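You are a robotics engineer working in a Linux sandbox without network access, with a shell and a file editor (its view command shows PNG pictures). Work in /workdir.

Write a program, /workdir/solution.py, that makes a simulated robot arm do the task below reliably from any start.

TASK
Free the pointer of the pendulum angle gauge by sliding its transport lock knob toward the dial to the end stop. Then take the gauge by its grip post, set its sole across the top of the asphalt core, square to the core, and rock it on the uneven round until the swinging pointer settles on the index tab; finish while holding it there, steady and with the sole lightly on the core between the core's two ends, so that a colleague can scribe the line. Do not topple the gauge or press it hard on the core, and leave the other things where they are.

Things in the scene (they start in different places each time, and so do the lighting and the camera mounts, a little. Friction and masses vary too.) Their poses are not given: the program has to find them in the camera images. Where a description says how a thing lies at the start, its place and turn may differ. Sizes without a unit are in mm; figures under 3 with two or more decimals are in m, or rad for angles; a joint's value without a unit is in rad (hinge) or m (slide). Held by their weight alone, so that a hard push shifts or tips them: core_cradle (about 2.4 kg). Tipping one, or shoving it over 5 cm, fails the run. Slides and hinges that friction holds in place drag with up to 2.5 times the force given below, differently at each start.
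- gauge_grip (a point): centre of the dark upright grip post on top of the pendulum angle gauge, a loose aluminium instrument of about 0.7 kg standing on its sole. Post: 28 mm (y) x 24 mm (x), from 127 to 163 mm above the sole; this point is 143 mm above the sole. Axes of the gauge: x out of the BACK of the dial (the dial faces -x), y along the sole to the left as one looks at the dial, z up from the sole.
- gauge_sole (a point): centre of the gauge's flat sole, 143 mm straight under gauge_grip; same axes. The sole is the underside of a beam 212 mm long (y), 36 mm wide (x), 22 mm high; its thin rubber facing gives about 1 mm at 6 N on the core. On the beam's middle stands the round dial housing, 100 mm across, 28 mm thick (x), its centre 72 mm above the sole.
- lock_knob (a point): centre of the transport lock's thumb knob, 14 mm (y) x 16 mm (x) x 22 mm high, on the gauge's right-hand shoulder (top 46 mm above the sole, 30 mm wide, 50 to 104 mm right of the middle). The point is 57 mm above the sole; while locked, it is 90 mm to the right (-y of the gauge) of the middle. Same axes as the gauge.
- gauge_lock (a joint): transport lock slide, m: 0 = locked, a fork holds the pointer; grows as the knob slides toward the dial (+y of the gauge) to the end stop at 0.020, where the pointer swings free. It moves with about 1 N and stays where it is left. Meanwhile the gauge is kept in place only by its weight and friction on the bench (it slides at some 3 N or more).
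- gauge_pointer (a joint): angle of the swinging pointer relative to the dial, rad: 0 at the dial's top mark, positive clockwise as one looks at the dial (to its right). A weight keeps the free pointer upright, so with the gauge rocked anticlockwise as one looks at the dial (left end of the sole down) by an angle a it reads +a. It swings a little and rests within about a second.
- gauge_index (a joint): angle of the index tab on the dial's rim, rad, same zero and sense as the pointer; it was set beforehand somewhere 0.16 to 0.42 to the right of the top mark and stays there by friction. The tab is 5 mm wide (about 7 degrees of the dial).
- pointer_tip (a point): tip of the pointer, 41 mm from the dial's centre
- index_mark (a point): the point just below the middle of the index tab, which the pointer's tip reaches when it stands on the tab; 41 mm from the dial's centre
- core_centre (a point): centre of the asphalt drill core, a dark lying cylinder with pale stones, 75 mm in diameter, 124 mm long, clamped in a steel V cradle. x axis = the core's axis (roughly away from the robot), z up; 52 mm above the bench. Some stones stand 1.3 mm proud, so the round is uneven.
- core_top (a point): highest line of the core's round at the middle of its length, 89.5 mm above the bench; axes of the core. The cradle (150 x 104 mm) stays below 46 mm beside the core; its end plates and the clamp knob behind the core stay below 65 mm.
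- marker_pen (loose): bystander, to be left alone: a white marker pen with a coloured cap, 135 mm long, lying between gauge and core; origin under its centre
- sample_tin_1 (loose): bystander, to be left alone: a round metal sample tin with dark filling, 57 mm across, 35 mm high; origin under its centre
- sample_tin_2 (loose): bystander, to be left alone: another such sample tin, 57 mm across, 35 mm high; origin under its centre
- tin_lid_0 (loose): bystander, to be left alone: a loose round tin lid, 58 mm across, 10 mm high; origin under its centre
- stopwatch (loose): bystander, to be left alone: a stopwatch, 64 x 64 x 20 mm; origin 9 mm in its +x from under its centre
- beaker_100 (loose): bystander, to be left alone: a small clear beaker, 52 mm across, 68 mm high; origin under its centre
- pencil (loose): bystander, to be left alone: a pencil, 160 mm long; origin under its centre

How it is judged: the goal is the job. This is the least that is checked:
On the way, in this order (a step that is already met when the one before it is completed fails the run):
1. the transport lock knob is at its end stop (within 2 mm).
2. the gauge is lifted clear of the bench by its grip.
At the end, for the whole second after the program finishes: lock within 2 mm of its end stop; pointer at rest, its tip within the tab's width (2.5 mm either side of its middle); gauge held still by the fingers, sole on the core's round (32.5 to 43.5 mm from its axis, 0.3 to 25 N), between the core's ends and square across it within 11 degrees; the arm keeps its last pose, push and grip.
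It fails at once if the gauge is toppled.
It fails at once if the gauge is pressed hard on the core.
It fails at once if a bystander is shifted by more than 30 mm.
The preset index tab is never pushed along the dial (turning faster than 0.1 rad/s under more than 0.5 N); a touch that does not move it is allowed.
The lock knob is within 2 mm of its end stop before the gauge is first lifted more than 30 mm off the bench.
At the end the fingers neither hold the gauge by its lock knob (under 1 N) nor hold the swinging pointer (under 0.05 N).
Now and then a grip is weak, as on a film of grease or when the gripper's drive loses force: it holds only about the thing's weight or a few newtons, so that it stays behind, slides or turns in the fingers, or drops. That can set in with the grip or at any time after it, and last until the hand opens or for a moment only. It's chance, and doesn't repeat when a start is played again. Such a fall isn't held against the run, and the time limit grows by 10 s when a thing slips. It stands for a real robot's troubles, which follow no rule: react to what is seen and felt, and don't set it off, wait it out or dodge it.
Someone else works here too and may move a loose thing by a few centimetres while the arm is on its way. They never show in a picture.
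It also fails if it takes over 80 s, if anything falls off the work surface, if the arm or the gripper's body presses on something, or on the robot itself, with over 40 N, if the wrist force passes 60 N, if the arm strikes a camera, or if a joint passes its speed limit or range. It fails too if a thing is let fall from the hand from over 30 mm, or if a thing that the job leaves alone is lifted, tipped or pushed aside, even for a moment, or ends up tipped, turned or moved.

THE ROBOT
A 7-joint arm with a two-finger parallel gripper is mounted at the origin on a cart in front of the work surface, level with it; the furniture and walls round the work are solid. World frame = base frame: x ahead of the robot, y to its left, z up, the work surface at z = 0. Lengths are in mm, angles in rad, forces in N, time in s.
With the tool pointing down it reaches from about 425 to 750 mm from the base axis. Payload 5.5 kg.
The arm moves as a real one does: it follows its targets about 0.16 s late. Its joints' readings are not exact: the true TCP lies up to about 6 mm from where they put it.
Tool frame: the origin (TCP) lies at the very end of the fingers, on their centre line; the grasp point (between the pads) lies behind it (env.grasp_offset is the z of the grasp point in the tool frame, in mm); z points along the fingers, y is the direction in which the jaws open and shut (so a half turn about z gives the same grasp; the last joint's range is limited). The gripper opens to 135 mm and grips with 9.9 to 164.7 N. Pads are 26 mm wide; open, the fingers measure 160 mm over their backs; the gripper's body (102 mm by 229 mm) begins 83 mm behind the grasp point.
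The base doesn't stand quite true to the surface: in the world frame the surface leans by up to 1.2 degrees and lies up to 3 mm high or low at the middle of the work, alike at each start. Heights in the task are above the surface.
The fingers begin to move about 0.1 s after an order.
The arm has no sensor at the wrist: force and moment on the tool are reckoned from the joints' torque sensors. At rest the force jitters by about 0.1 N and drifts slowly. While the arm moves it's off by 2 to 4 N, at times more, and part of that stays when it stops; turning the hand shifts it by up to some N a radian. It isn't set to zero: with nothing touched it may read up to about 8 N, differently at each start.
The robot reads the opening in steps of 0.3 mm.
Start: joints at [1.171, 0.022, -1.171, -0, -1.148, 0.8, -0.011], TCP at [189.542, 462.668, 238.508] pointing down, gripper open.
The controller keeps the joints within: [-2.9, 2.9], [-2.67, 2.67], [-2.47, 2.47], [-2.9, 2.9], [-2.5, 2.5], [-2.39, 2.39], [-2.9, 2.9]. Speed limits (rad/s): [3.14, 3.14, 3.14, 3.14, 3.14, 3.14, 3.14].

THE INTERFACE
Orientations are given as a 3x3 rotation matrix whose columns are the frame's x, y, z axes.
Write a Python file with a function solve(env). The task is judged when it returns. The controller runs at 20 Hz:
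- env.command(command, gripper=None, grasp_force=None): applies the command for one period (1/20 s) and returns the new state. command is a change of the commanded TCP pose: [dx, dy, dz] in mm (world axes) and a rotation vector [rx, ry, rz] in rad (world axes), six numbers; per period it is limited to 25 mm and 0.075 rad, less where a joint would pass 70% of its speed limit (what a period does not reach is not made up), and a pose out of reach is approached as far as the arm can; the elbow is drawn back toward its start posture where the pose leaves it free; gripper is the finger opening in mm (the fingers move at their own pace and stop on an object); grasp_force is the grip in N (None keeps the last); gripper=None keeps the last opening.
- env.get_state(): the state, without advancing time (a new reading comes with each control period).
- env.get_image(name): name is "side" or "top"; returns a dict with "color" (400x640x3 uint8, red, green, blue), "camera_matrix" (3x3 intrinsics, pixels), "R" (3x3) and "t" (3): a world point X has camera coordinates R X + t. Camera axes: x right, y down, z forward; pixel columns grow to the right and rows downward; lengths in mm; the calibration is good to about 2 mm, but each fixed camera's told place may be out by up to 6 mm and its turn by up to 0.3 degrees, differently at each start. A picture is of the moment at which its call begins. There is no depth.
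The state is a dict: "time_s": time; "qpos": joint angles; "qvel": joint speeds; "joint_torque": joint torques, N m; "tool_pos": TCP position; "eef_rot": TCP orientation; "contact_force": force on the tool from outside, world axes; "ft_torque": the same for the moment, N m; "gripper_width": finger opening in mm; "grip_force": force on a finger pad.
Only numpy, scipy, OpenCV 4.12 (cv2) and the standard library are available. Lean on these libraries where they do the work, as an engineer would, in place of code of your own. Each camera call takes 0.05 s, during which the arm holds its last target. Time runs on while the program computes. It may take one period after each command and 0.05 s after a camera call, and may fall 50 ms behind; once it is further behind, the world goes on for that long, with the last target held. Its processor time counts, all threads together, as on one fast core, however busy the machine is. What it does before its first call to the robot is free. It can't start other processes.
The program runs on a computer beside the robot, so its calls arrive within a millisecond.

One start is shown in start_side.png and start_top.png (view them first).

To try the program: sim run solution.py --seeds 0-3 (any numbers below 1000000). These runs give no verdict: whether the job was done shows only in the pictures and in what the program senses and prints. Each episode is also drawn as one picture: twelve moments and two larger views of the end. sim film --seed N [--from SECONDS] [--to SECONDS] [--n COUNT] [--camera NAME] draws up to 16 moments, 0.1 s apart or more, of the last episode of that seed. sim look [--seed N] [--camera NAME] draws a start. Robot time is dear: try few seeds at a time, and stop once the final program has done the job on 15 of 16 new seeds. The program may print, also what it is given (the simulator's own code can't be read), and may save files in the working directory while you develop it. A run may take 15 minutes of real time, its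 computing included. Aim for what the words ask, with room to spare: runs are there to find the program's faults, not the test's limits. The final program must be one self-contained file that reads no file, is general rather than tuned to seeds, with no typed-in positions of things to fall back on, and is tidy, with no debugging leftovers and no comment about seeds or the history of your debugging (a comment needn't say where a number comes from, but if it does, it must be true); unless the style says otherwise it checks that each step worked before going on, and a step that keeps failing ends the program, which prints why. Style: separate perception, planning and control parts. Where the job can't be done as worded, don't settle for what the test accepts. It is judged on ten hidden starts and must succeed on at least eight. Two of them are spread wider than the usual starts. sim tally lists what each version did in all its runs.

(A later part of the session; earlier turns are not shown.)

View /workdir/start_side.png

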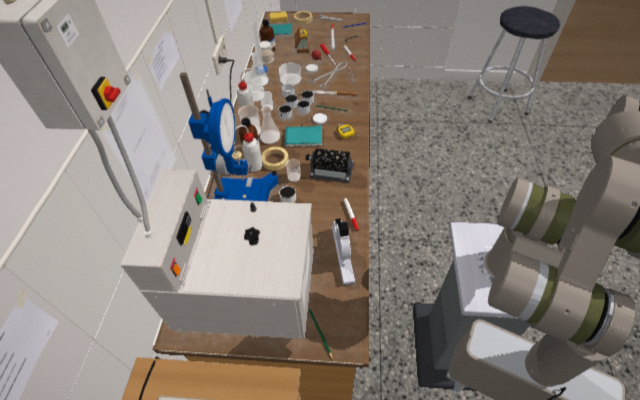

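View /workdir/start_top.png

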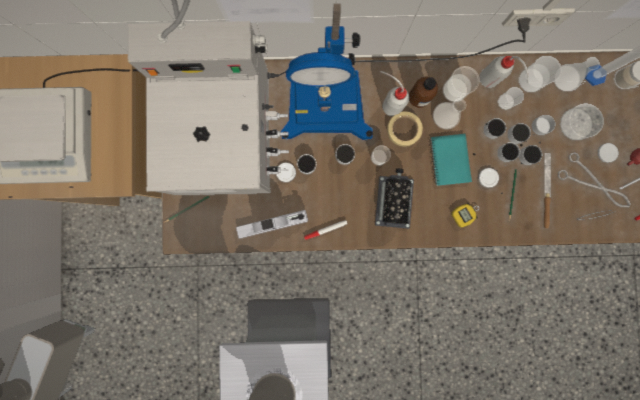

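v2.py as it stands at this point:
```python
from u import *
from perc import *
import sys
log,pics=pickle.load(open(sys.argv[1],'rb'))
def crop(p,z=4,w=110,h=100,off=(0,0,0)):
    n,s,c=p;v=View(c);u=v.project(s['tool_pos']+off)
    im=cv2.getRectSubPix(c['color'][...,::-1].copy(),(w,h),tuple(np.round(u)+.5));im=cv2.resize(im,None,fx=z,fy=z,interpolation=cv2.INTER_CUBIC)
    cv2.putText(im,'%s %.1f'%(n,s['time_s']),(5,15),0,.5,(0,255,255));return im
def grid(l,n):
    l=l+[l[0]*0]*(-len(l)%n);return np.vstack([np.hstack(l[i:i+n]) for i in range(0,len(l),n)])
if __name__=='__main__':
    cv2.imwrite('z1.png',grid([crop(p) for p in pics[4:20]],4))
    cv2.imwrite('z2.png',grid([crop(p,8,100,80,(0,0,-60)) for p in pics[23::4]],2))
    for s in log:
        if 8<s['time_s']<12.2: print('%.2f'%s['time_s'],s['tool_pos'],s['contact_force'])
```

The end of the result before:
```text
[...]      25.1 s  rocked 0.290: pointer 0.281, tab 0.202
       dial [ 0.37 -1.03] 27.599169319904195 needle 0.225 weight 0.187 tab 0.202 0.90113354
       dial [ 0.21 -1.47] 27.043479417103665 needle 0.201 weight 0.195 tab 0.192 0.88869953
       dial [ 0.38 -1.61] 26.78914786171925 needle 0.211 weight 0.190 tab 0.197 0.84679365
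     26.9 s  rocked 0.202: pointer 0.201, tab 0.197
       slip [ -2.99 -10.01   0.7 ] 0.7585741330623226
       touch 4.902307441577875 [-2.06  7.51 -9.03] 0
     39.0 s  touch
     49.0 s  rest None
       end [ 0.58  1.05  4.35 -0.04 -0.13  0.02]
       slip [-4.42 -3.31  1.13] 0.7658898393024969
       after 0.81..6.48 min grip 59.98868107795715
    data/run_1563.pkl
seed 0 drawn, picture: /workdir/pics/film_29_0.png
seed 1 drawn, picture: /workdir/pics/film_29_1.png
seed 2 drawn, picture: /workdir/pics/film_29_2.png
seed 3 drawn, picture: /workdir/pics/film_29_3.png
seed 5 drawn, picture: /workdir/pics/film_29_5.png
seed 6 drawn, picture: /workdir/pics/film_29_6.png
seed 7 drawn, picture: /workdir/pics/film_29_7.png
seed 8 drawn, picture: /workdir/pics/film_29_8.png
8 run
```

```bash
cd /workdir; grep -A22 "^seed 3: " out | head -24; python3 - data/run_1496.pkl <<'E'
from v2 import *
cv2.imwrite('z1.png',grid([crop(p,4,110,100,(0,0,-60)) for p in pics[12:]][:8]+[crop(p,4,110,100,(0,0,-60)) for p in pics[-4:]],4))
for s in log[::2]:
    if 16<s['time_s']<21 or s['time_s']>28.5: print('%.2f'%s['time_s'],s['tool_pos'],s['contact_force'],s['ft_torque'],'%.1f'%s['grip_force'],s['gripper_width'])
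for f in (1491,1539,1563):
  log,pics=pickle.load(open('data/run_%d.pkl'%f,'rb'))
  c=np.cumsum([s['cmd'][:3] for s in log],0)+[189.542, 462.668, 238.508]
  print(f)
  for s,ci in list(zip(log,c))[-230:-90:3]:
    print('%.2f'%s['time_s'],ci,s['tool_pos']-ci,s['contact_force'],s['qvel'][[1,2,4,5]]*100)
E
```

View /workdir/z1.png

```text
seed 3: ran (31.93 s, 1.33 s of it while the program computed)
  peaks (forces smoothed over 0.04 s; joint_speed as a share of its limit): {'wrist_N': 19.76, 'joint_speed': 0.34}; upsets: ['angle_gauge was moved 25 mm at 3.3 s']
  printed:
       gauge [527.69 -31.16   0.03  -0.38] 0.7358558689882297
       core [ 576.01 -301.22   -0.31] 0.6775855358444063
       gauge [515.4   -9.81   0.03   0.  ] 0.7859263495298877
       tip [2.7  1.43] 0.8197335930475724
       tip [ 1.25 -1.11] 0.7912422630173055
       gauge [519.72  -2.2    0.03  -0.54] 0.7588538484843148
       level [519.62  -1.87  -2.6    0.03] 0.8090990371805186
       gauge [519.66  -1.75   0.03  -0.95] 0.7605439328733807
       gauge [519.56  -1.79   0.03  -1.82] 0.7704709949626136
       gauge [519.06  -1.89   0.03  -1.44] 0.7477881769452578
       gauge [519.33   0.74   0.02  21.19] 0.77065343682984
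     12.9 s  knob at 21.2 mm; reached 23.2, the gauge gave way by 2.6 mm False
       gauge [517.88   0.24   0.01  19.79] 0.7144358129215531
       gauge [517.96   0.13   0.02  20.08] 0.7627247734764959
       core [ 580.4  -293.6    -0.31] 0.67828249578734
       grip [ 0.34  0.31  0.69 -0.   -0.   -0.01]
       slip [  8.65 -23.06  17.12] 0.8155559658028506
       dial [ -0.15 -16.48] 24.656085190575123 needle 0.268 weight 0.280 tab 0.380 0.5087528
       dial [  0.3  -15.79] 25.263521170188692 needle 0.309 weight 0.256 tab 0.386 0.38142014
       dial [  0.19 -16.65] 24.253029452704236 needle 0.280 weight 0.261 tab 0.365 0.48949575
16.03 [524.25   0.87 158.85] [ 1.6  -2.68  0.63] [-0.18  0.76 -0.01] 0.0 63.93600000000001
16.13 [524.13   0.8  152.39] [ 1.08 -3.17  0.76] [-0.22  0.82  0.  ] 0.0 63.93600000000001
16.23 [524.02   0.74 146.45] [ 1.52 -2.3   2.46] [-0.13  0.81 -0.01] 0.0 63.93600000000001
16.33 [523.91   0.69 141.46] [ 1.98 -1.73  1.53] [-0.09  0.76 -0.02] 0.0 63.93600000000001
16.43 [523.83   0.65 137.81] [ 1.07 -2.36  1.88] [-0.16  0.82 -0.01] 0.0 63.93600000000001
16.53 [523.79   0.63 135.85] [ 0.73 -2.13  1.41] [-0.13  0.85 -0.01] 0.0 63.93600000000001
16.86 [523.87   0.62 135.08] [ 0.22 -2.08  1.1 ] [-0.14  0.88  0.  ] 0.0 63.93600000000001
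16.96 [523.93   0.61 135.09] [ 0.23 -1.9   1.38] [-0.12  0.89 -0.01] 0.0 51.552
17.06 [524.09   0.78 135.19] [2.55 8.63 2.53] [1.39 0.64 0.87] 2.0 32.256
17.16 [524.05   0.56 135.14] [ 0.39 -0.77  3.03] [0.1  0.83 0.11] 60.0 27.648
17.26 [524.05   0.56 135.14] [ 0.38 -0.74  3.01] [0.1  0.83 0.11] 60.0 27.648
17.36 [524.13   0.55 135.15] [-0.04 -1.27 -0.89] [-0.02  1.43  0.02] 60.0 27.648
17.46 [524.13   0.55 135.15] [-0.04 -1.23 -0.94] [-0.02  1.43  0.03] 60.0 27.648
17.56 [523.89   0.55 135.21] [ 1.23 -1.95 -6.23] [-0.12  1.59 -0.05] 60.0 27.648
17.66 [523.23   0.61 137.87] [ 0.91 -2.31 -6.22] [-0.1   1.85 -0.04] 60.0 27.648
17.76 [524.77   0.58 142.93] [ 2.68 -1.19 -5.12] [-0.02  1.52 -0.03] 60.0 27.648
17.86 [524.76   0.6  145.67] [ 2.01 -0.99 -4.3 ] [-0.08  1.29 -0.05] 60.0 27.648
17.96 [525.1    0.57 147.29] [ 2.76 -2.55 -2.72] [-0.33  1.18 -0.17] 54.7 27.648
18.28 [524.4    0.62 147.64] [ 3.45 -2.66 -1.79] [-0.32  0.93 -0.13] 54.7 27.648
18.38 [523.67   0.67 148.91] [ 3.71 -2.93 -3.24] [-0.29  1.14 -0.11] 54.7 27.648
18.48 [523.57   0.73 154.53] [ 2.85 -3.14 -5.07] [-0.32  1.21 -0.08] 54.7 27.360000000000003
18.58 [522.93   0.83 163.68] [ 1.67 -2.01 -8.78] [-0.08  1.79 -0.03] 60.0 27.072000000000003
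18.68 [523.53   0.89 177.33] [ 1.07 -0.02 -8.03] [ 0.06  1.77 -0.02] 60.0 27.072000000000003
18.78 [524.41   0.94 193.29] [ 2.12 -1.25 -7.27] [-0.04  1.53 -0.02] 60.0 27.072000000000003
18.88 [524.37   1.02 208.14] [ 1.67 -1.44 -6.53] [-0.05  1.67 -0.02] 60.0 27.072000000000003
18.98 [524.17   1.07 222.07] [ 0.45 -0.9  -6.76] [0.04 1.73 0.07] 60.0 27.072000000000003
19.08 [524.23   0.42 234.08] [ 1.82 -1.49 -5.95] [-0.03  1.56 -0.02] 60.0 27.072000000000003
19.18 [524.09  -0.55 242.12] [ 1.3  -2.86 -6.08] [-0.14  1.59 -0.02] 60.0 27.072000000000003
19.28 [523.91  -0.89 246.09] [ 0.78 -2.15 -4.61] [-0.03  1.68  0.02] 60.0 27.072000000000003
19.38 [523.49  -3.16 247.34] [ 1.22 -1.42 -5.45] [0.11 1.65 0.1 ] 60.0 27.072000000000003
19.48 [522.56 -11.12 248.49] [ 1.39 -1.3  -7.7 ] [0.09 1.68 0.09] 60.0 27.072000000000003
19.58 [521.17 -24.42 250.56] [ 2.57 -1.49 -6.75] [0.04 1.59 0.05] 60.0 27.072000000000003
19.68 [519.52 -41.52 253.24] [ 3.01 -0.09 -6.06] [0.11 1.53 0.01] 60.0 27.072000000000003
19.78 [517.59 -60.72 256.2 ] [ 2.18 -2.75 -6.82] [-0.09  1.61 -0.02] 60.0 27.072000000000003
19.88 [515.56 -80.33 259.29] [ 2.96 -0.48 -5.34] [ 0.03  1.52 -0.06] 60.0 27.072000000000003
19.98 [513.26 -98.4  261.93] [ 1.8  -0.84 -4.9 ] [-0.04  1.59 -0.09] 60.0 27.072000000000003
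20.08 [ 511.02 -113.15  263.9 ] [ 0.69 -1.96 -7.04] [-0.18  1.7  -0.1 ] 60.0 27.072000000000003
20.18 [ 509.43 -122.94  265.18] [ 0.92 -4.57 -5.37] [-0.36  1.69 -0.13] 60.0 27.072000000000003
20.28 [ 508.92 -126.92  265.77] [-0.38 -3.2  -7.03] [-0.18  1.84 -0.04] 60.0 27.072000000000003
20.38 [ 510.55 -127.49  267.  ] [-0.24 -3.15 -6.52] [-0.38  1.78 -0.11] 60.0 27.072000000000003
20.48 [ 511.8  -127.53  267.54] [ 1.11 -1.33 -7.78] [0.03 1.5  0.01] 60.0 27.072000000000003
20.58 [ 511.88 -128.98  266.98] [ 1.18 -1.75 -7.19] [ 0.    1.69 -0.04] 60.0 27.072000000000003
20.68 [ 512.89 -130.    266.61] [ 0.78 -2.05 -6.39] [ 0.09  1.64 -0.01] 60.0 27.072000000000003
20.78 [ 513.88 -131.04  266.15] [ 0.49 -2.47 -6.68] [ 0.11  1.49 -0.01] 60.0 27.072000000000003
20.88 [ 514.74 -132.28  265.38] [ 1.64 -1.84 -7.05] [ 0.22  1.44 -0.02] 60.0 27.072000000000003
20.98 [ 515.97 -133.81  264.73] [ 1.68 -1.81 -7.41] [ 0.31  1.29 -0.02] 60.0 27.072000000000003
28.58 [ 588.86 -281.2   253.63] [ 2.02 -1.64 -7.19] [ 0.49  1.49 -0.04] 60.0 27.072000000000003
28.93 [ 589.66 -281.88  254.26] [ 1.95 -1.24 -7.19] [ 0.54  1.51 -0.04] 60.0 27.072000000000003
29.03 [ 590.32 -282.24  254.68] [ 1.87 -1.42 -5.94] [ 0.55  1.51 -0.02] 60.0 27.072000000000003
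29.13 [ 590.72 -282.45  252.5 ] [ 1.32 -0.99 -5.79] [ 0.5   1.45 -0.03] 60.0 27.072000000000003
29.23 [ 590.26 -282.08  247.49] [ 0.72 -1.83 -6.27] [ 0.49  1.6  -0.02] 60.0 27.072000000000003
29.33 [ 593.06 -283.32  247.  ] [ 0.33  0.05 14.23] [ 0.43 -0.6   0.26] 60.0 27.072000000000003
29.43 [ 595.35 -284.32  246.83] [ 2.06  2.11 22.88] [ 0.55 -1.62  0.38] 60.1 27.072000000000003
1491
34.92 [ 594.23 -249.52  223.57] [ 0.92 -0.    0.52] [-9.16 -2.24 -8.34] [-0.12  0.1  -0.01  0.56]
35.08 [ 594.2  -249.74  222.85] [0.92 0.22 1.23] [-9.44 -2.32 -8.2 ] [ 0.31  0.28 -0.11  0.05]
35.23 [ 594.16 -249.96  222.14] [0.96 0.44 1.94] [-9.3  -2.29 -8.01] [-0.15 -0.04  0.13 -0.41]
35.38 [ 594.12 -250.18  221.42] [1.   0.66 2.66] [-9.13 -2.28 -8.  ] [-0.07  0.03 -0.19 -0.17]
35.52 [ 594.08 -250.4   220.71] [1.09 0.88 3.85] [-8.77 -1.87 -7.9 ] [-0.35  0.07 -0.15  0.21]
35.67 [ 594.04 -250.62  219.99] [0.25 1.27 2.94] [-8.9  -1.74 -8.06] [-0.06 -2.5   0.05 -0.  ]
35.83 [ 594.   -250.84  219.28] [-1.1   1.38  1.1 ] [-9.24 -0.63 -7.28] [-0.08 -1.91 -0.18  0.14]
35.98 [ 593.96 -251.06  218.56] [-0.92  0.51  0.92] [-8.96 -1.18 -6.63] [-0.06 -1.14  0.21 -2.23]
36.12 [ 593.92 -251.28  217.84] [-1.15 -0.05  0.72] [-9.26 -1.5  -7.25] [-0.03 -1.14  0.02 -1.08]
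36.27 [ 593.88 -251.5   217.13] [-1.14 -0.32  0.8 ] [-9.96  0.11 -4.55] [ 0.2  -0.82  0.17 -1.68]
36.42 [ 593.91 -251.35  217.6 ] [-0.74 -0.73  0.28] [-10.04   0.21  -3.15] [ 0.18 -0.38  1.48 -0.29]
36.58 [ 593.91 -251.37  217.53] [-0.39 -0.74  0.45] [-9.72 -0.82 -5.84] [-0.07 -0.38  0.37 -0.02]
36.73 [ 593.9  -251.41  217.41] [-0.17 -0.7   0.61] [-9.56 -0.97 -6.18] [-0.21  0.18  0.29 -0.15]
36.88 [ 593.89 -251.45  217.27] [-0.02 -0.67  0.73] [-9.74 -1.22 -6.12] [ 0.19 -0.14  0.36  0.02]
37.02 [ 593.88 -251.49  217.14] [ 0.09 -0.62  0.83] [-9.51 -1.37 -5.61] [0.09 0.21 0.34 0.39]
37.17 [ 593.88 -251.53  217.02] [ 0.21 -0.46  0.87] [-9.12 -1.26 -5.35] [-0.01  0.02  0.67 -0.24]
37.33 [ 593.87 -251.56  216.91] [ 0.37 -0.16  0.81] [-9.27 -1.44 -4.28] [ 0.01 -0.47  0.33 -0.13]
37.48 [ 593.87 -251.58  216.86] [ 0.39 -0.16  0.82] [-9.42 -0.96 -3.07] [ 0.04 -0.3   0.04 -0.15]
37.62 [ 593.87 -251.58  216.86] [ 0.4  -0.16  0.78] [-9.27 -0.85 -2.04] [ 0.21  0.42  0.13 -0.21]
37.77 [ 593.87 -251.58  216.86] [ 0.4  -0.15  0.74] [-9.44 -0.48 -1.21] [-0.   -0.22  0.08  0.1 ]
37.92 [ 593.87 -251.58  216.86] [ 0.41 -0.15  0.72] [-9.57 -0.2  -0.38] [-0.27 -0.13 -0.14  0.06]
38.08 [ 593.87 -251.58  216.86] [ 0.41 -0.15  0.69] [-9.53 -0.09  0.42] [-0.04 -0.04 -0.1  -0.03]
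38.23 [ 593.87 -251.58  216.86] [ 0.42 -0.15  0.67] [-9.34  0.16  0.93] [ 0.41 -0.41  0.   -0.12]
38.38 [ 593.87 -251.58  216.86] [ 0.42 -0.15  0.66] [-9.37  0.19  1.74] [-0.05  0.24 -0.09  0.18]
38.52 [ 593.87 -251.58  216.86] [ 0.43 -0.15  0.64] [-9.48  0.21  2.32] [-0.02 -0.04  0.12 -0.17]
38.67 [ 593.87 -251.58  216.86] [ 0.43 -0.14  0.63] [-9.39  0.47  2.76] [-0.15 -0.06  0.08 -0.07]
38.83 [ 593.87 -251.57  216.88] [ 0.44 -0.15  0.59] [-9.32  0.67  3.31] [ 0.07 -0.13 -0.12  0.13]
38.98 [ 593.87 -251.55  216.97] [ 0.43 -0.18  0.5 ] [-9.43  0.51  3.25] [ 0.01 -0.02 -0.    0.2 ]
39.12 [ 593.88 -251.52  217.06] [ 0.43 -0.21  0.41] [-9.29  0.55  3.5 ] [ 0.04  0.12 -0.24 -0.09]
39.27 [ 593.88 -251.49  217.15] [ 0.42 -0.23  0.31] [-9.41  0.49  3.31] [0.04 0.08 0.01 0.16]
39.42 [ 593.89 -251.46  217.24] [ 0.42 -0.26  0.23] [-9.43  0.54  3.32] [-0.17 -0.23  0.08  0.02]
39.58 [ 593.89 -251.44  217.33] [ 0.41 -0.29  0.14] [-9.48  0.7   3.45] [0.1  0.1  0.07 0.05]
39.73 [ 593.9  -251.41  217.42] [ 0.41 -0.32  0.05] [-9.35  0.63  3.35] [-0.19 -0.11  0.09  0.2 ]
39.88 [ 593.9  -251.38  217.51] [ 0.4  -0.34 -0.04] [-9.59  0.68  3.42] [-0.28 -0.17 -0.22 -0.11]
40.02 [ 593.91 -251.35  217.6 ] [ 0.24 -0.35 -0.19] [-8.7   1.11  6.03] [ 0.41 -0.06  0.11  1.53]
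40.17 [ 593.92 -251.3   217.76] [ 0.19 -0.4  -0.37] [-8.26  1.2   6.53] [ 0.17  0.07 -0.44 -0.03]
40.33 [ 593.93 -251.25  217.92] [ 0.19 -0.45 -0.53] [-8.29  1.18  6.29] [-0.12  0.26 -0.06 -0.04]
40.48 [ 593.94 -251.2   218.09] [ 0.18 -0.5  -0.7 ] [-8.32  1.13  6.45] [-0.26  0.02  0.08  0.3 ]
40.62 [ 593.94 -251.15  218.25] [ 0.17 -0.55 -0.86] [-8.05  1.2   6.46] [-0.01 -0.04  0.19  0.21]
40.77 [ 593.95 -251.1   218.41] [ 0.16 -0.6  -1.02] [-8.33  1.09  6.5 ] [ 0.04 -0.01 -0.14  0.17]
40.92 [ 593.96 -251.05  218.58] [ 0.15 -0.65 -1.19] [-8.24  1.21  6.59] [ 0.1  -0.08 -0.14 -0.36]
41.08 [ 593.97 -250.99  218.78] [-0.03 -0.69 -1.45] [-7.37  2.06  9.43] [ 0.11 -0.11  0.28 -0.07]
41.23 [ 594.   -250.84  219.27] [-0.06 -0.84 -1.95] [-7.15  1.92  9.34] [-0.11 -0.01 -0.07  0.11]
41.38 [ 594.03 -250.69  219.77] [-0.09 -1.   -2.45] [-7.16  2.05  9.44] [-0.16  0.19 -0.17  0.  ]
41.52 [ 594.06 -250.51  220.33] [-0.28 -1.15 -3.07] [-6.17  2.96 12.23] [-0.18 -0.04  0.05 -0.01]
41.67 [ 594.1  -250.3   221.03] [-0.61 -1.35 -3.67] [-4.99  1.12  6.8 ] [0.2  0.44 0.01 0.98]
41.83 [ 594.11 -250.24  221.21] [-0.98 -1.38 -3.8 ] [-5.17  1.3   5.35] [-0.05  0.27  0.03  0.68]
1539
36.38 [ 548.43 -300.73  229.6 ] [ 1.01 -0.12  0.55] [ 3.09 -1.5  -6.87] [ 0.08  0.29 -0.08  0.74]
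36.52 [ 548.4  -300.82  229.11] [ 0.99 -0.03  1.22] [ 3.25 -1.64 -7.12] [ 0.07  0.26 -0.17  0.08]
36.67 [ 548.35 -300.95  228.38] [0.66 0.22 1.69] [ 3.19 -1.43 -7.19] [-0.25 -0.34 -0.74  0.21]
36.83 [ 548.3  -301.07  227.64] [0.6  0.38 2.35] [ 3.51 -1.76 -6.92] [-0.04 -0.03  0.05 -0.04]
36.98 [ 548.25 -301.2   226.9 ] [0.65 0.51 3.09] [ 3.45 -1.68 -6.95] [ 0.05 -0.02 -0.   -0.09]
37.12 [ 548.2  -301.33  226.16] [0.57 0.69 3.52] [ 3.42 -1.8  -6.94] [ 0.29 -2.24 -0.12 -0.11]
37.27 [ 548.15 -301.45  225.43] [-0.72  1.34  1.32] [ 1.54 -2.44 -6.87] [-0.08 -2.6  -0.06  0.13]
37.42 [ 548.1  -301.58  224.69] [-0.84  1.59  0.32] [ 1.35 -2.51 -5.9 ] [ 0.18 -1.43 -0.12 -3.76]
37.58 [ 548.05 -301.71  223.95] [-0.43  1.64  0.15] [ 2.06 -3.9  -6.34] [-0.01 -1.33 -0.15 -1.45]
37.73 [ 548.   -301.83  223.21] [-0.45  0.93  0.32] [ 2.33 -1.86 -3.12] [-0.3  -0.76 -0.25 -1.93]
37.88 [ 548.03 -301.75  223.7 ] [-0.12  0.12 -0.17] [ 1.94 -1.18 -0.73] [-0.12 -0.03  1.02 -0.16]
38.02 [ 548.03 -301.75  223.7 ] [-0.03 -0.18 -0.08] [ 2.52 -1.17 -1.92] [ 0.12 -0.15  0.45  0.1 ]
38.17 [ 548.03 -301.75  223.7 ] [ 0.03 -0.32 -0.05] [ 2.18 -0.85 -2.1 ] [ 0.06 -0.19 -0.05  0.19]
38.33 [ 548.03 -301.75  223.7 ] [ 0.08 -0.37 -0.04] [ 2.1  -1.39 -2.41] [-0.2   0.21 -0.38  0.13]
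38.48 [ 548.03 -301.75  223.7 ] [ 0.12 -0.38 -0.04] [ 2.   -1.4  -2.67] [-0.13 -0.12 -0.05 -0.23]
38.62 [ 548.03 -301.75  223.7 ] [ 0.15 -0.39 -0.04] [ 1.89 -1.44 -2.48] [-0.34 -0.09  0.23  0.02]
38.77 [ 548.03 -301.75  223.7 ] [ 0.17 -0.39 -0.04] [ 1.93 -1.49 -2.67] [-0.13 -0.06  0.1   0.01]
38.92 [ 548.03 -301.75  223.7 ] [ 0.18 -0.4  -0.03] [ 1.6  -1.42 -2.73] [ 0.13 -0.08 -0.    0.09]
39.08 [ 548.03 -301.76  223.64] [ 0.21 -0.4   0.04] [ 1.78 -1.9  -3.02] [-0.02 -0.04  0.02 -0.33]
39.23 [ 548.02 -301.77  223.56] [ 0.24 -0.39  0.11] [ 1.68 -1.58 -2.44] [ 0.05 -0.07  0.15  0.17]
39.38 [ 548.02 -301.77  223.56] [ 0.27 -0.4   0.09] [ 1.7  -1.55 -1.98] [ 0.27 -0.18  0.02  0.05]
39.52 [ 548.02 -301.77  223.56] [ 0.27 -0.4   0.08] [ 1.64 -1.57 -1.7 ] [-0.26 -0.12  0.21 -0.09]
39.67 [ 548.02 -301.77  223.56] [ 0.2  -0.38  0.2 ] [ 2.13 -2.56 -4.74] [-0.4  -0.71  0.03  0.2 ]
39.83 [ 548.01 -301.8   223.43] [ 0.14 -0.32  0.33] [ 2.26 -2.49 -4.64] [ 0.02  0.11  0.2  -0.12]
39.98 [ 548.01 -301.82  223.3 ] [ 0.12 -0.29  0.42] [ 2.43 -2.37 -3.89] [ 0.18 -0.27 -0.02 -0.  ]
40.12 [ 548.   -301.84  223.19] [ 0.12 -0.27  0.51] [ 2.36 -2.32 -3.44] [-0.08  0.07  0.08  0.06]
40.27 [ 547.99 -301.85  223.1 ] [ 0.12 -0.25  0.57] [ 2.54 -2.24 -2.55] [ 0.09 -0.03 -0.07  0.14]
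40.42 [ 547.99 -301.85  223.1 ] [ 0.28 -0.29  0.57] [ 1.8  -2.34 -2.12] [ 0.1  -0.41  0.35  0.16]
40.58 [ 547.99 -301.85  223.1 ] [ 0.28 -0.29  0.55] [ 1.75 -2.3  -1.96] [-0.07 -0.15 -0.07 -0.12]
40.73 [ 547.99 -301.85  223.1 ] [ 0.15 -0.58  0.57] [ 2.72 -0.74 -0.76] [-0.08  0.07  0.15  0.18]
40.88 [ 547.99 -301.85  223.1 ] [ 0.13 -0.6   0.57] [ 2.61 -0.76 -0.51] [-0.16 -0.13  0.21 -0.24]
41.02 [ 547.99 -301.85  223.1 ] [ 0.13 -0.6   0.57] [ 2.55 -0.61 -0.55] [ 0.15  0.21 -0.05 -0.13]
41.17 [ 547.99 -301.85  223.1 ] [ 0.13 -0.6   0.57] [ 2.67 -0.64 -0.43] [ 0.23 -0.36  0.15 -0.21]
41.33 [ 547.99 -301.85  223.1 ] [ 0.13 -0.6   0.56] [ 2.63 -0.74 -0.46] [ 0.14 -0.19 -0.13 -0.11]
41.48 [ 547.99 -301.85  223.1 ] [ 0.13 -0.6   0.57] [ 2.61 -0.56 -0.46] [-0.1   0.03  0.04 -0.01]
41.62 [ 547.99 -301.85  223.1 ] [ 0.13 -0.6   0.57] [ 2.7  -0.68 -0.43] [-0.18  0.21  0.21 -0.1 ]
41.77 [ 547.99 -301.85  223.1 ] [ 0.26 -0.33  0.51] [ 1.93 -2.78  0.29] [ 0.15 -0.15  0.09 -0.33]
41.92 [ 547.99 -301.85  223.1 ] [ 0.06 -0.26  0.42] [ 2.82 -2.85  2.73] [-0.08  0.02  0.11  0.1 ]
42.08 [ 547.99 -301.85  223.1 ] [ 0.06 -0.25  0.42] [ 2.82 -2.89  2.64] [-0.07 -0.05 -0.16 -0.13]
42.23 [ 547.99 -301.85  223.1 ] [ 0.06 -0.26  0.42] [ 2.79 -2.9   2.83] [-0.    0.11  0.03 -0.11]
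42.38 [ 547.99 -301.85  223.1 ] [ 0.06 -0.26  0.42] [ 2.82 -3.06  2.74] [-0.05  0.25  0.11  0.18]
42.52 [ 547.99 -301.85  223.1 ] [ 0.06 -0.26  0.42] [ 2.43 -3.25  2.75] [ 0.28 -0.12 -0.13 -0.21]
42.67 [ 547.99 -301.85  223.1 ] [ 0.06 -0.26  0.42] [ 2.49 -3.17  2.81] [ 0.1   0.07  0.08 -0.  ]
42.83 [ 547.99 -301.85  223.1 ] [ 0.06 -0.26  0.42] [ 2.52 -3.23  2.8 ] [-0.02 -0.06 -0.16  0.02]
42.98 [ 547.99 -301.85  223.1 ] [ 0.06 -0.26  0.42] [ 2.45 -3.06  2.67] [-0.16  0.18 -0.14 -0.01]
43.12 [ 548.   -301.85  223.15] [ 0.04 -0.26  0.27] [ 2.7  -2.8   6.64] [0.03 0.14 0.14 0.07]
43.27 [ 548.   -301.82  223.28] [ 0.03 -0.28  0.13] [ 2.76 -2.66  6.54] [-0.09  0.25 -0.16 -0.14]
1563
37.54 [ 547.12 -345.56  233.11] [-0.07  0.15  0.51] [-2.97  6.95 -9.05] [-0.2  -0.13  0.83  0.24]
37.69 [ 547.09 -345.7   232.38] [0.1  0.18 1.37] [-3.33  7.   -9.47] [ 0.03  0.06 -0.02  0.01]
37.84 [ 547.06 -345.84  231.64] [0.32 0.19 2.28] [-3.91  6.93 -9.32] [ 0.21 -0.12  0.04  0.26]
37.99 [ 547.03 -345.99  230.91] [0.53 0.2  3.17] [-3.81  6.96 -9.47] [-0.03 -0.01  0.46  0.26]
38.14 [ 547.01 -346.13  230.17] [0.74 0.21 4.05] [-3.37  7.09 -7.99] [-0.33 -1.16  0.89 -0.45]
38.29 [ 546.98 -346.28  229.44] [-0.18  1.01  2.11] [-3.64  7.9  -8.73] [-0.22 -2.86  0.   -0.23]
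38.44 [ 546.95 -346.42  228.7 ] [-0.54  1.42  0.85] [-2.96  8.08 -8.36] [ 0.06 -1.76  0.36 -3.54]
38.59 [ 546.92 -346.56  227.97] [0.24 0.79 1.21] [-2.53  7.15 -8.83] [ 0.07 -1.2   0.07 -1.07]
38.74 [ 546.89 -346.71  227.23] [-0.3   0.06  0.98] [-2.54  7.61 -9.14] [ 0.2  -1.15  0.42 -1.19]
38.89 [ 546.87 -346.85  226.49] [-0.19 -0.68  1.45] [-3.24  8.83 -5.35] [ 0.17 -0.68  0.39 -1.08]
39.04 [ 546.88 -346.76  226.99] [ 0.04 -1.3   0.91] [-2.99 10.31 -1.77] [ 0.21  0.2  -0.01  0.05]
39.19 [ 546.88 -346.76  226.99] [ 0.23 -1.03  0.91] [-3.29  8.8  -3.66] [-0.07  0.16  0.17 -0.09]
39.34 [ 546.88 -346.76  226.99] [ 0.37 -0.82  0.91] [-3.22  8.16 -4.68] [-0.05  0.1   0.12 -0.06]
39.49 [ 546.88 -346.76  226.99] [ 0.45 -0.7   0.9 ] [-3.42  8.36 -5.06] [ 0.18 -0.23  0.06  0.01]
39.64 [ 546.88 -346.77  226.93] [ 0.47 -0.59  0.82] [-3.68  7.99 -2.03] [-0.02 -0.26  0.13 -0.16]
39.79 [ 546.88 -346.77  226.93] [ 0.47 -0.57  0.78] [-3.6   7.86 -0.93] [-0.06 -0.11  0.26 -0.19]
39.94 [ 546.88 -346.77  226.93] [ 0.47 -0.56  0.76] [-3.57  8.07 -0.22] [-0.25  0.03 -0.1   0.1 ]
40.09 [ 546.88 -346.77  226.93] [ 0.47 -0.56  0.73] [-3.54  8.06  0.35] [-0.14 -0.07  0.26 -0.03]
40.24 [ 546.88 -346.77  226.93] [ 0.46 -0.55  0.71] [-3.38  8.1   1.04] [0.27 0.21 0.34 0.07]
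40.39 [ 546.88 -346.77  226.93] [ 0.48 -0.56  0.7 ] [-3.81  8.33  0.99] [-0.04 -0.1   0.93  0.21]
40.54 [ 546.88 -346.77  226.93] [ 0.59 -0.64  0.71] [-3.91  9.1   1.58] [0.08 0.04 0.1  0.19]
40.69 [ 546.88 -346.77  226.93] [ 0.59 -0.64  0.7 ] [-3.89  9.21  1.89] [-0.25  0.06  0.23 -0.  ]
40.84 [ 546.88 -346.76  226.98] [ 0.58 -0.65  0.64] [-3.93  9.02  2.25] [-0.11 -0.19 -0.21 -0.22]
40.99 [ 546.89 -346.74  227.07] [ 0.58 -0.67  0.55] [-3.78  9.04  2.2 ] [-0.15 -0.04 -0.1  -0.01]
41.14 [ 546.89 -346.72  227.18] [ 0.4  -0.56  0.34] [-3.25  8.51  5.18] [ 0.04  0.19  0.03 -0.03]
41.29 [ 546.9  -346.69  227.34] [ 0.39 -0.59  0.18] [-3.25  8.6   5.05] [ 0.1  -0.08 -0.12 -0.06]
41.44 [ 546.9  -346.66  227.49] [ 0.38 -0.62  0.03] [-3.23  8.55  5.04] [ 0.17 -0.29  0.27  0.19]
41.59 [ 546.91 -346.63  227.64] [ 0.38 -0.65 -0.12] [-3.27  8.61  5.01] [-0.03 -0.15 -0.03  0.04]
41.74 [ 546.92 -346.6   227.79] [ 0.37 -0.68 -0.27] [-3.23  8.77  4.91] [ 0.05 -0.02 -0.25 -0.01]
41.89 [ 546.92 -346.57  227.94] [ 0.37 -0.71 -0.42] [-3.23  8.72  5.14] [ 0.49 -0.1  -0.28  0.06]
42.04 [ 546.93 -346.54  228.1 ] [ 0.36 -0.74 -0.58] [-3.04  8.76  5.04] [ 0.03 -0.1   0.05 -0.11]
42.19 [ 546.93 -346.5   228.27] [ 0.28 -0.72 -0.77] [-3.07  8.26  5.37] [-0.24  0.15  0.06 -0.04]
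42.34 [ 546.94 -346.47  228.43] [ 0.25 -0.74 -0.94] [-3.07  7.86  5.76] [ 0.05  0.2  -0.01 -0.01]
42.49 [ 546.95 -346.44  228.62] [ 0.22 -0.76 -1.14] [-2.74  7.71  6.22] [-0.16 -0.04  0.27  0.13]
42.64 [ 546.96 -346.39  228.85] [ 0.19 -0.78 -1.38] [-2.61  7.67  6.47] [-0.01  0.2   0.02  0.01]
42.79 [ 546.97 -346.34  229.13] [ 0.14 -0.82 -1.68] [-2.32  7.84  7.06] [ 0.03 -0.04 -0.07  0.15]
42.94 [ 546.98 -346.27  229.47] [ 0.09 -0.85 -2.05] [-2.37  7.58  7.58] [ 0.08 -0.14 -0.15  0.04]
43.09 [ 547.   -346.19  229.89] [ 0.03 -0.9  -2.49] [-1.92  7.49  8.53] [ 0.25 -0.26  0.04  0.25]
43.24 [ 547.02 -346.07  230.47] [-0.08 -0.93 -3.13] [-1.48  8.35 10.4 ] [-0.26 -0.24  0.11  0.35]
43.39 [ 547.05 -345.93  231.22] [-0.18 -1.02 -3.91] [-1.33  8.11 11.74] [-0.07  0.21  0.02  0.02]
43.54 [ 547.08 -345.78  231.99] [-0.51 -0.93 -4.65] [-0.83  8.39  7.74] [-0.25  0.47 -0.2   1.62]
43.69 [ 547.09 -345.71  232.32] [-0.89 -0.71 -4.96] [-0.69  8.88  5.61] [ 0.25  0.49 -0.1   0.77]
43.84 [ 547.1  -345.68  232.49] [-1.09 -0.59 -5.12] [-0.52  8.96  4.82] [0.15 0.23 0.18 0.61]
43.99 [ 547.1  -345.65  232.63] [-1.19 -0.55 -5.25] [-0.57  8.61  4.15] [0.07 0.2  0.3  0.35]
44.14 [ 547.1  -345.64  232.68] [-1.84 -0.11 -5.04] [-2.12  8.85 -5.23] [-0.05  1.44 -0.36  2.64]
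44.29 [ 547.1  -345.66  232.57] [-2.14  0.23 -4.01] [-3.55  8.41 -8.59] [-0.05  2.09 -1.2   0.04]
44.44 [ 547.09 -345.7   232.4 ] [-1.19  0.81 -2.25] [-2.55  9.19 -9.38] [-0.19  1.37 -0.42 -0.13]
```

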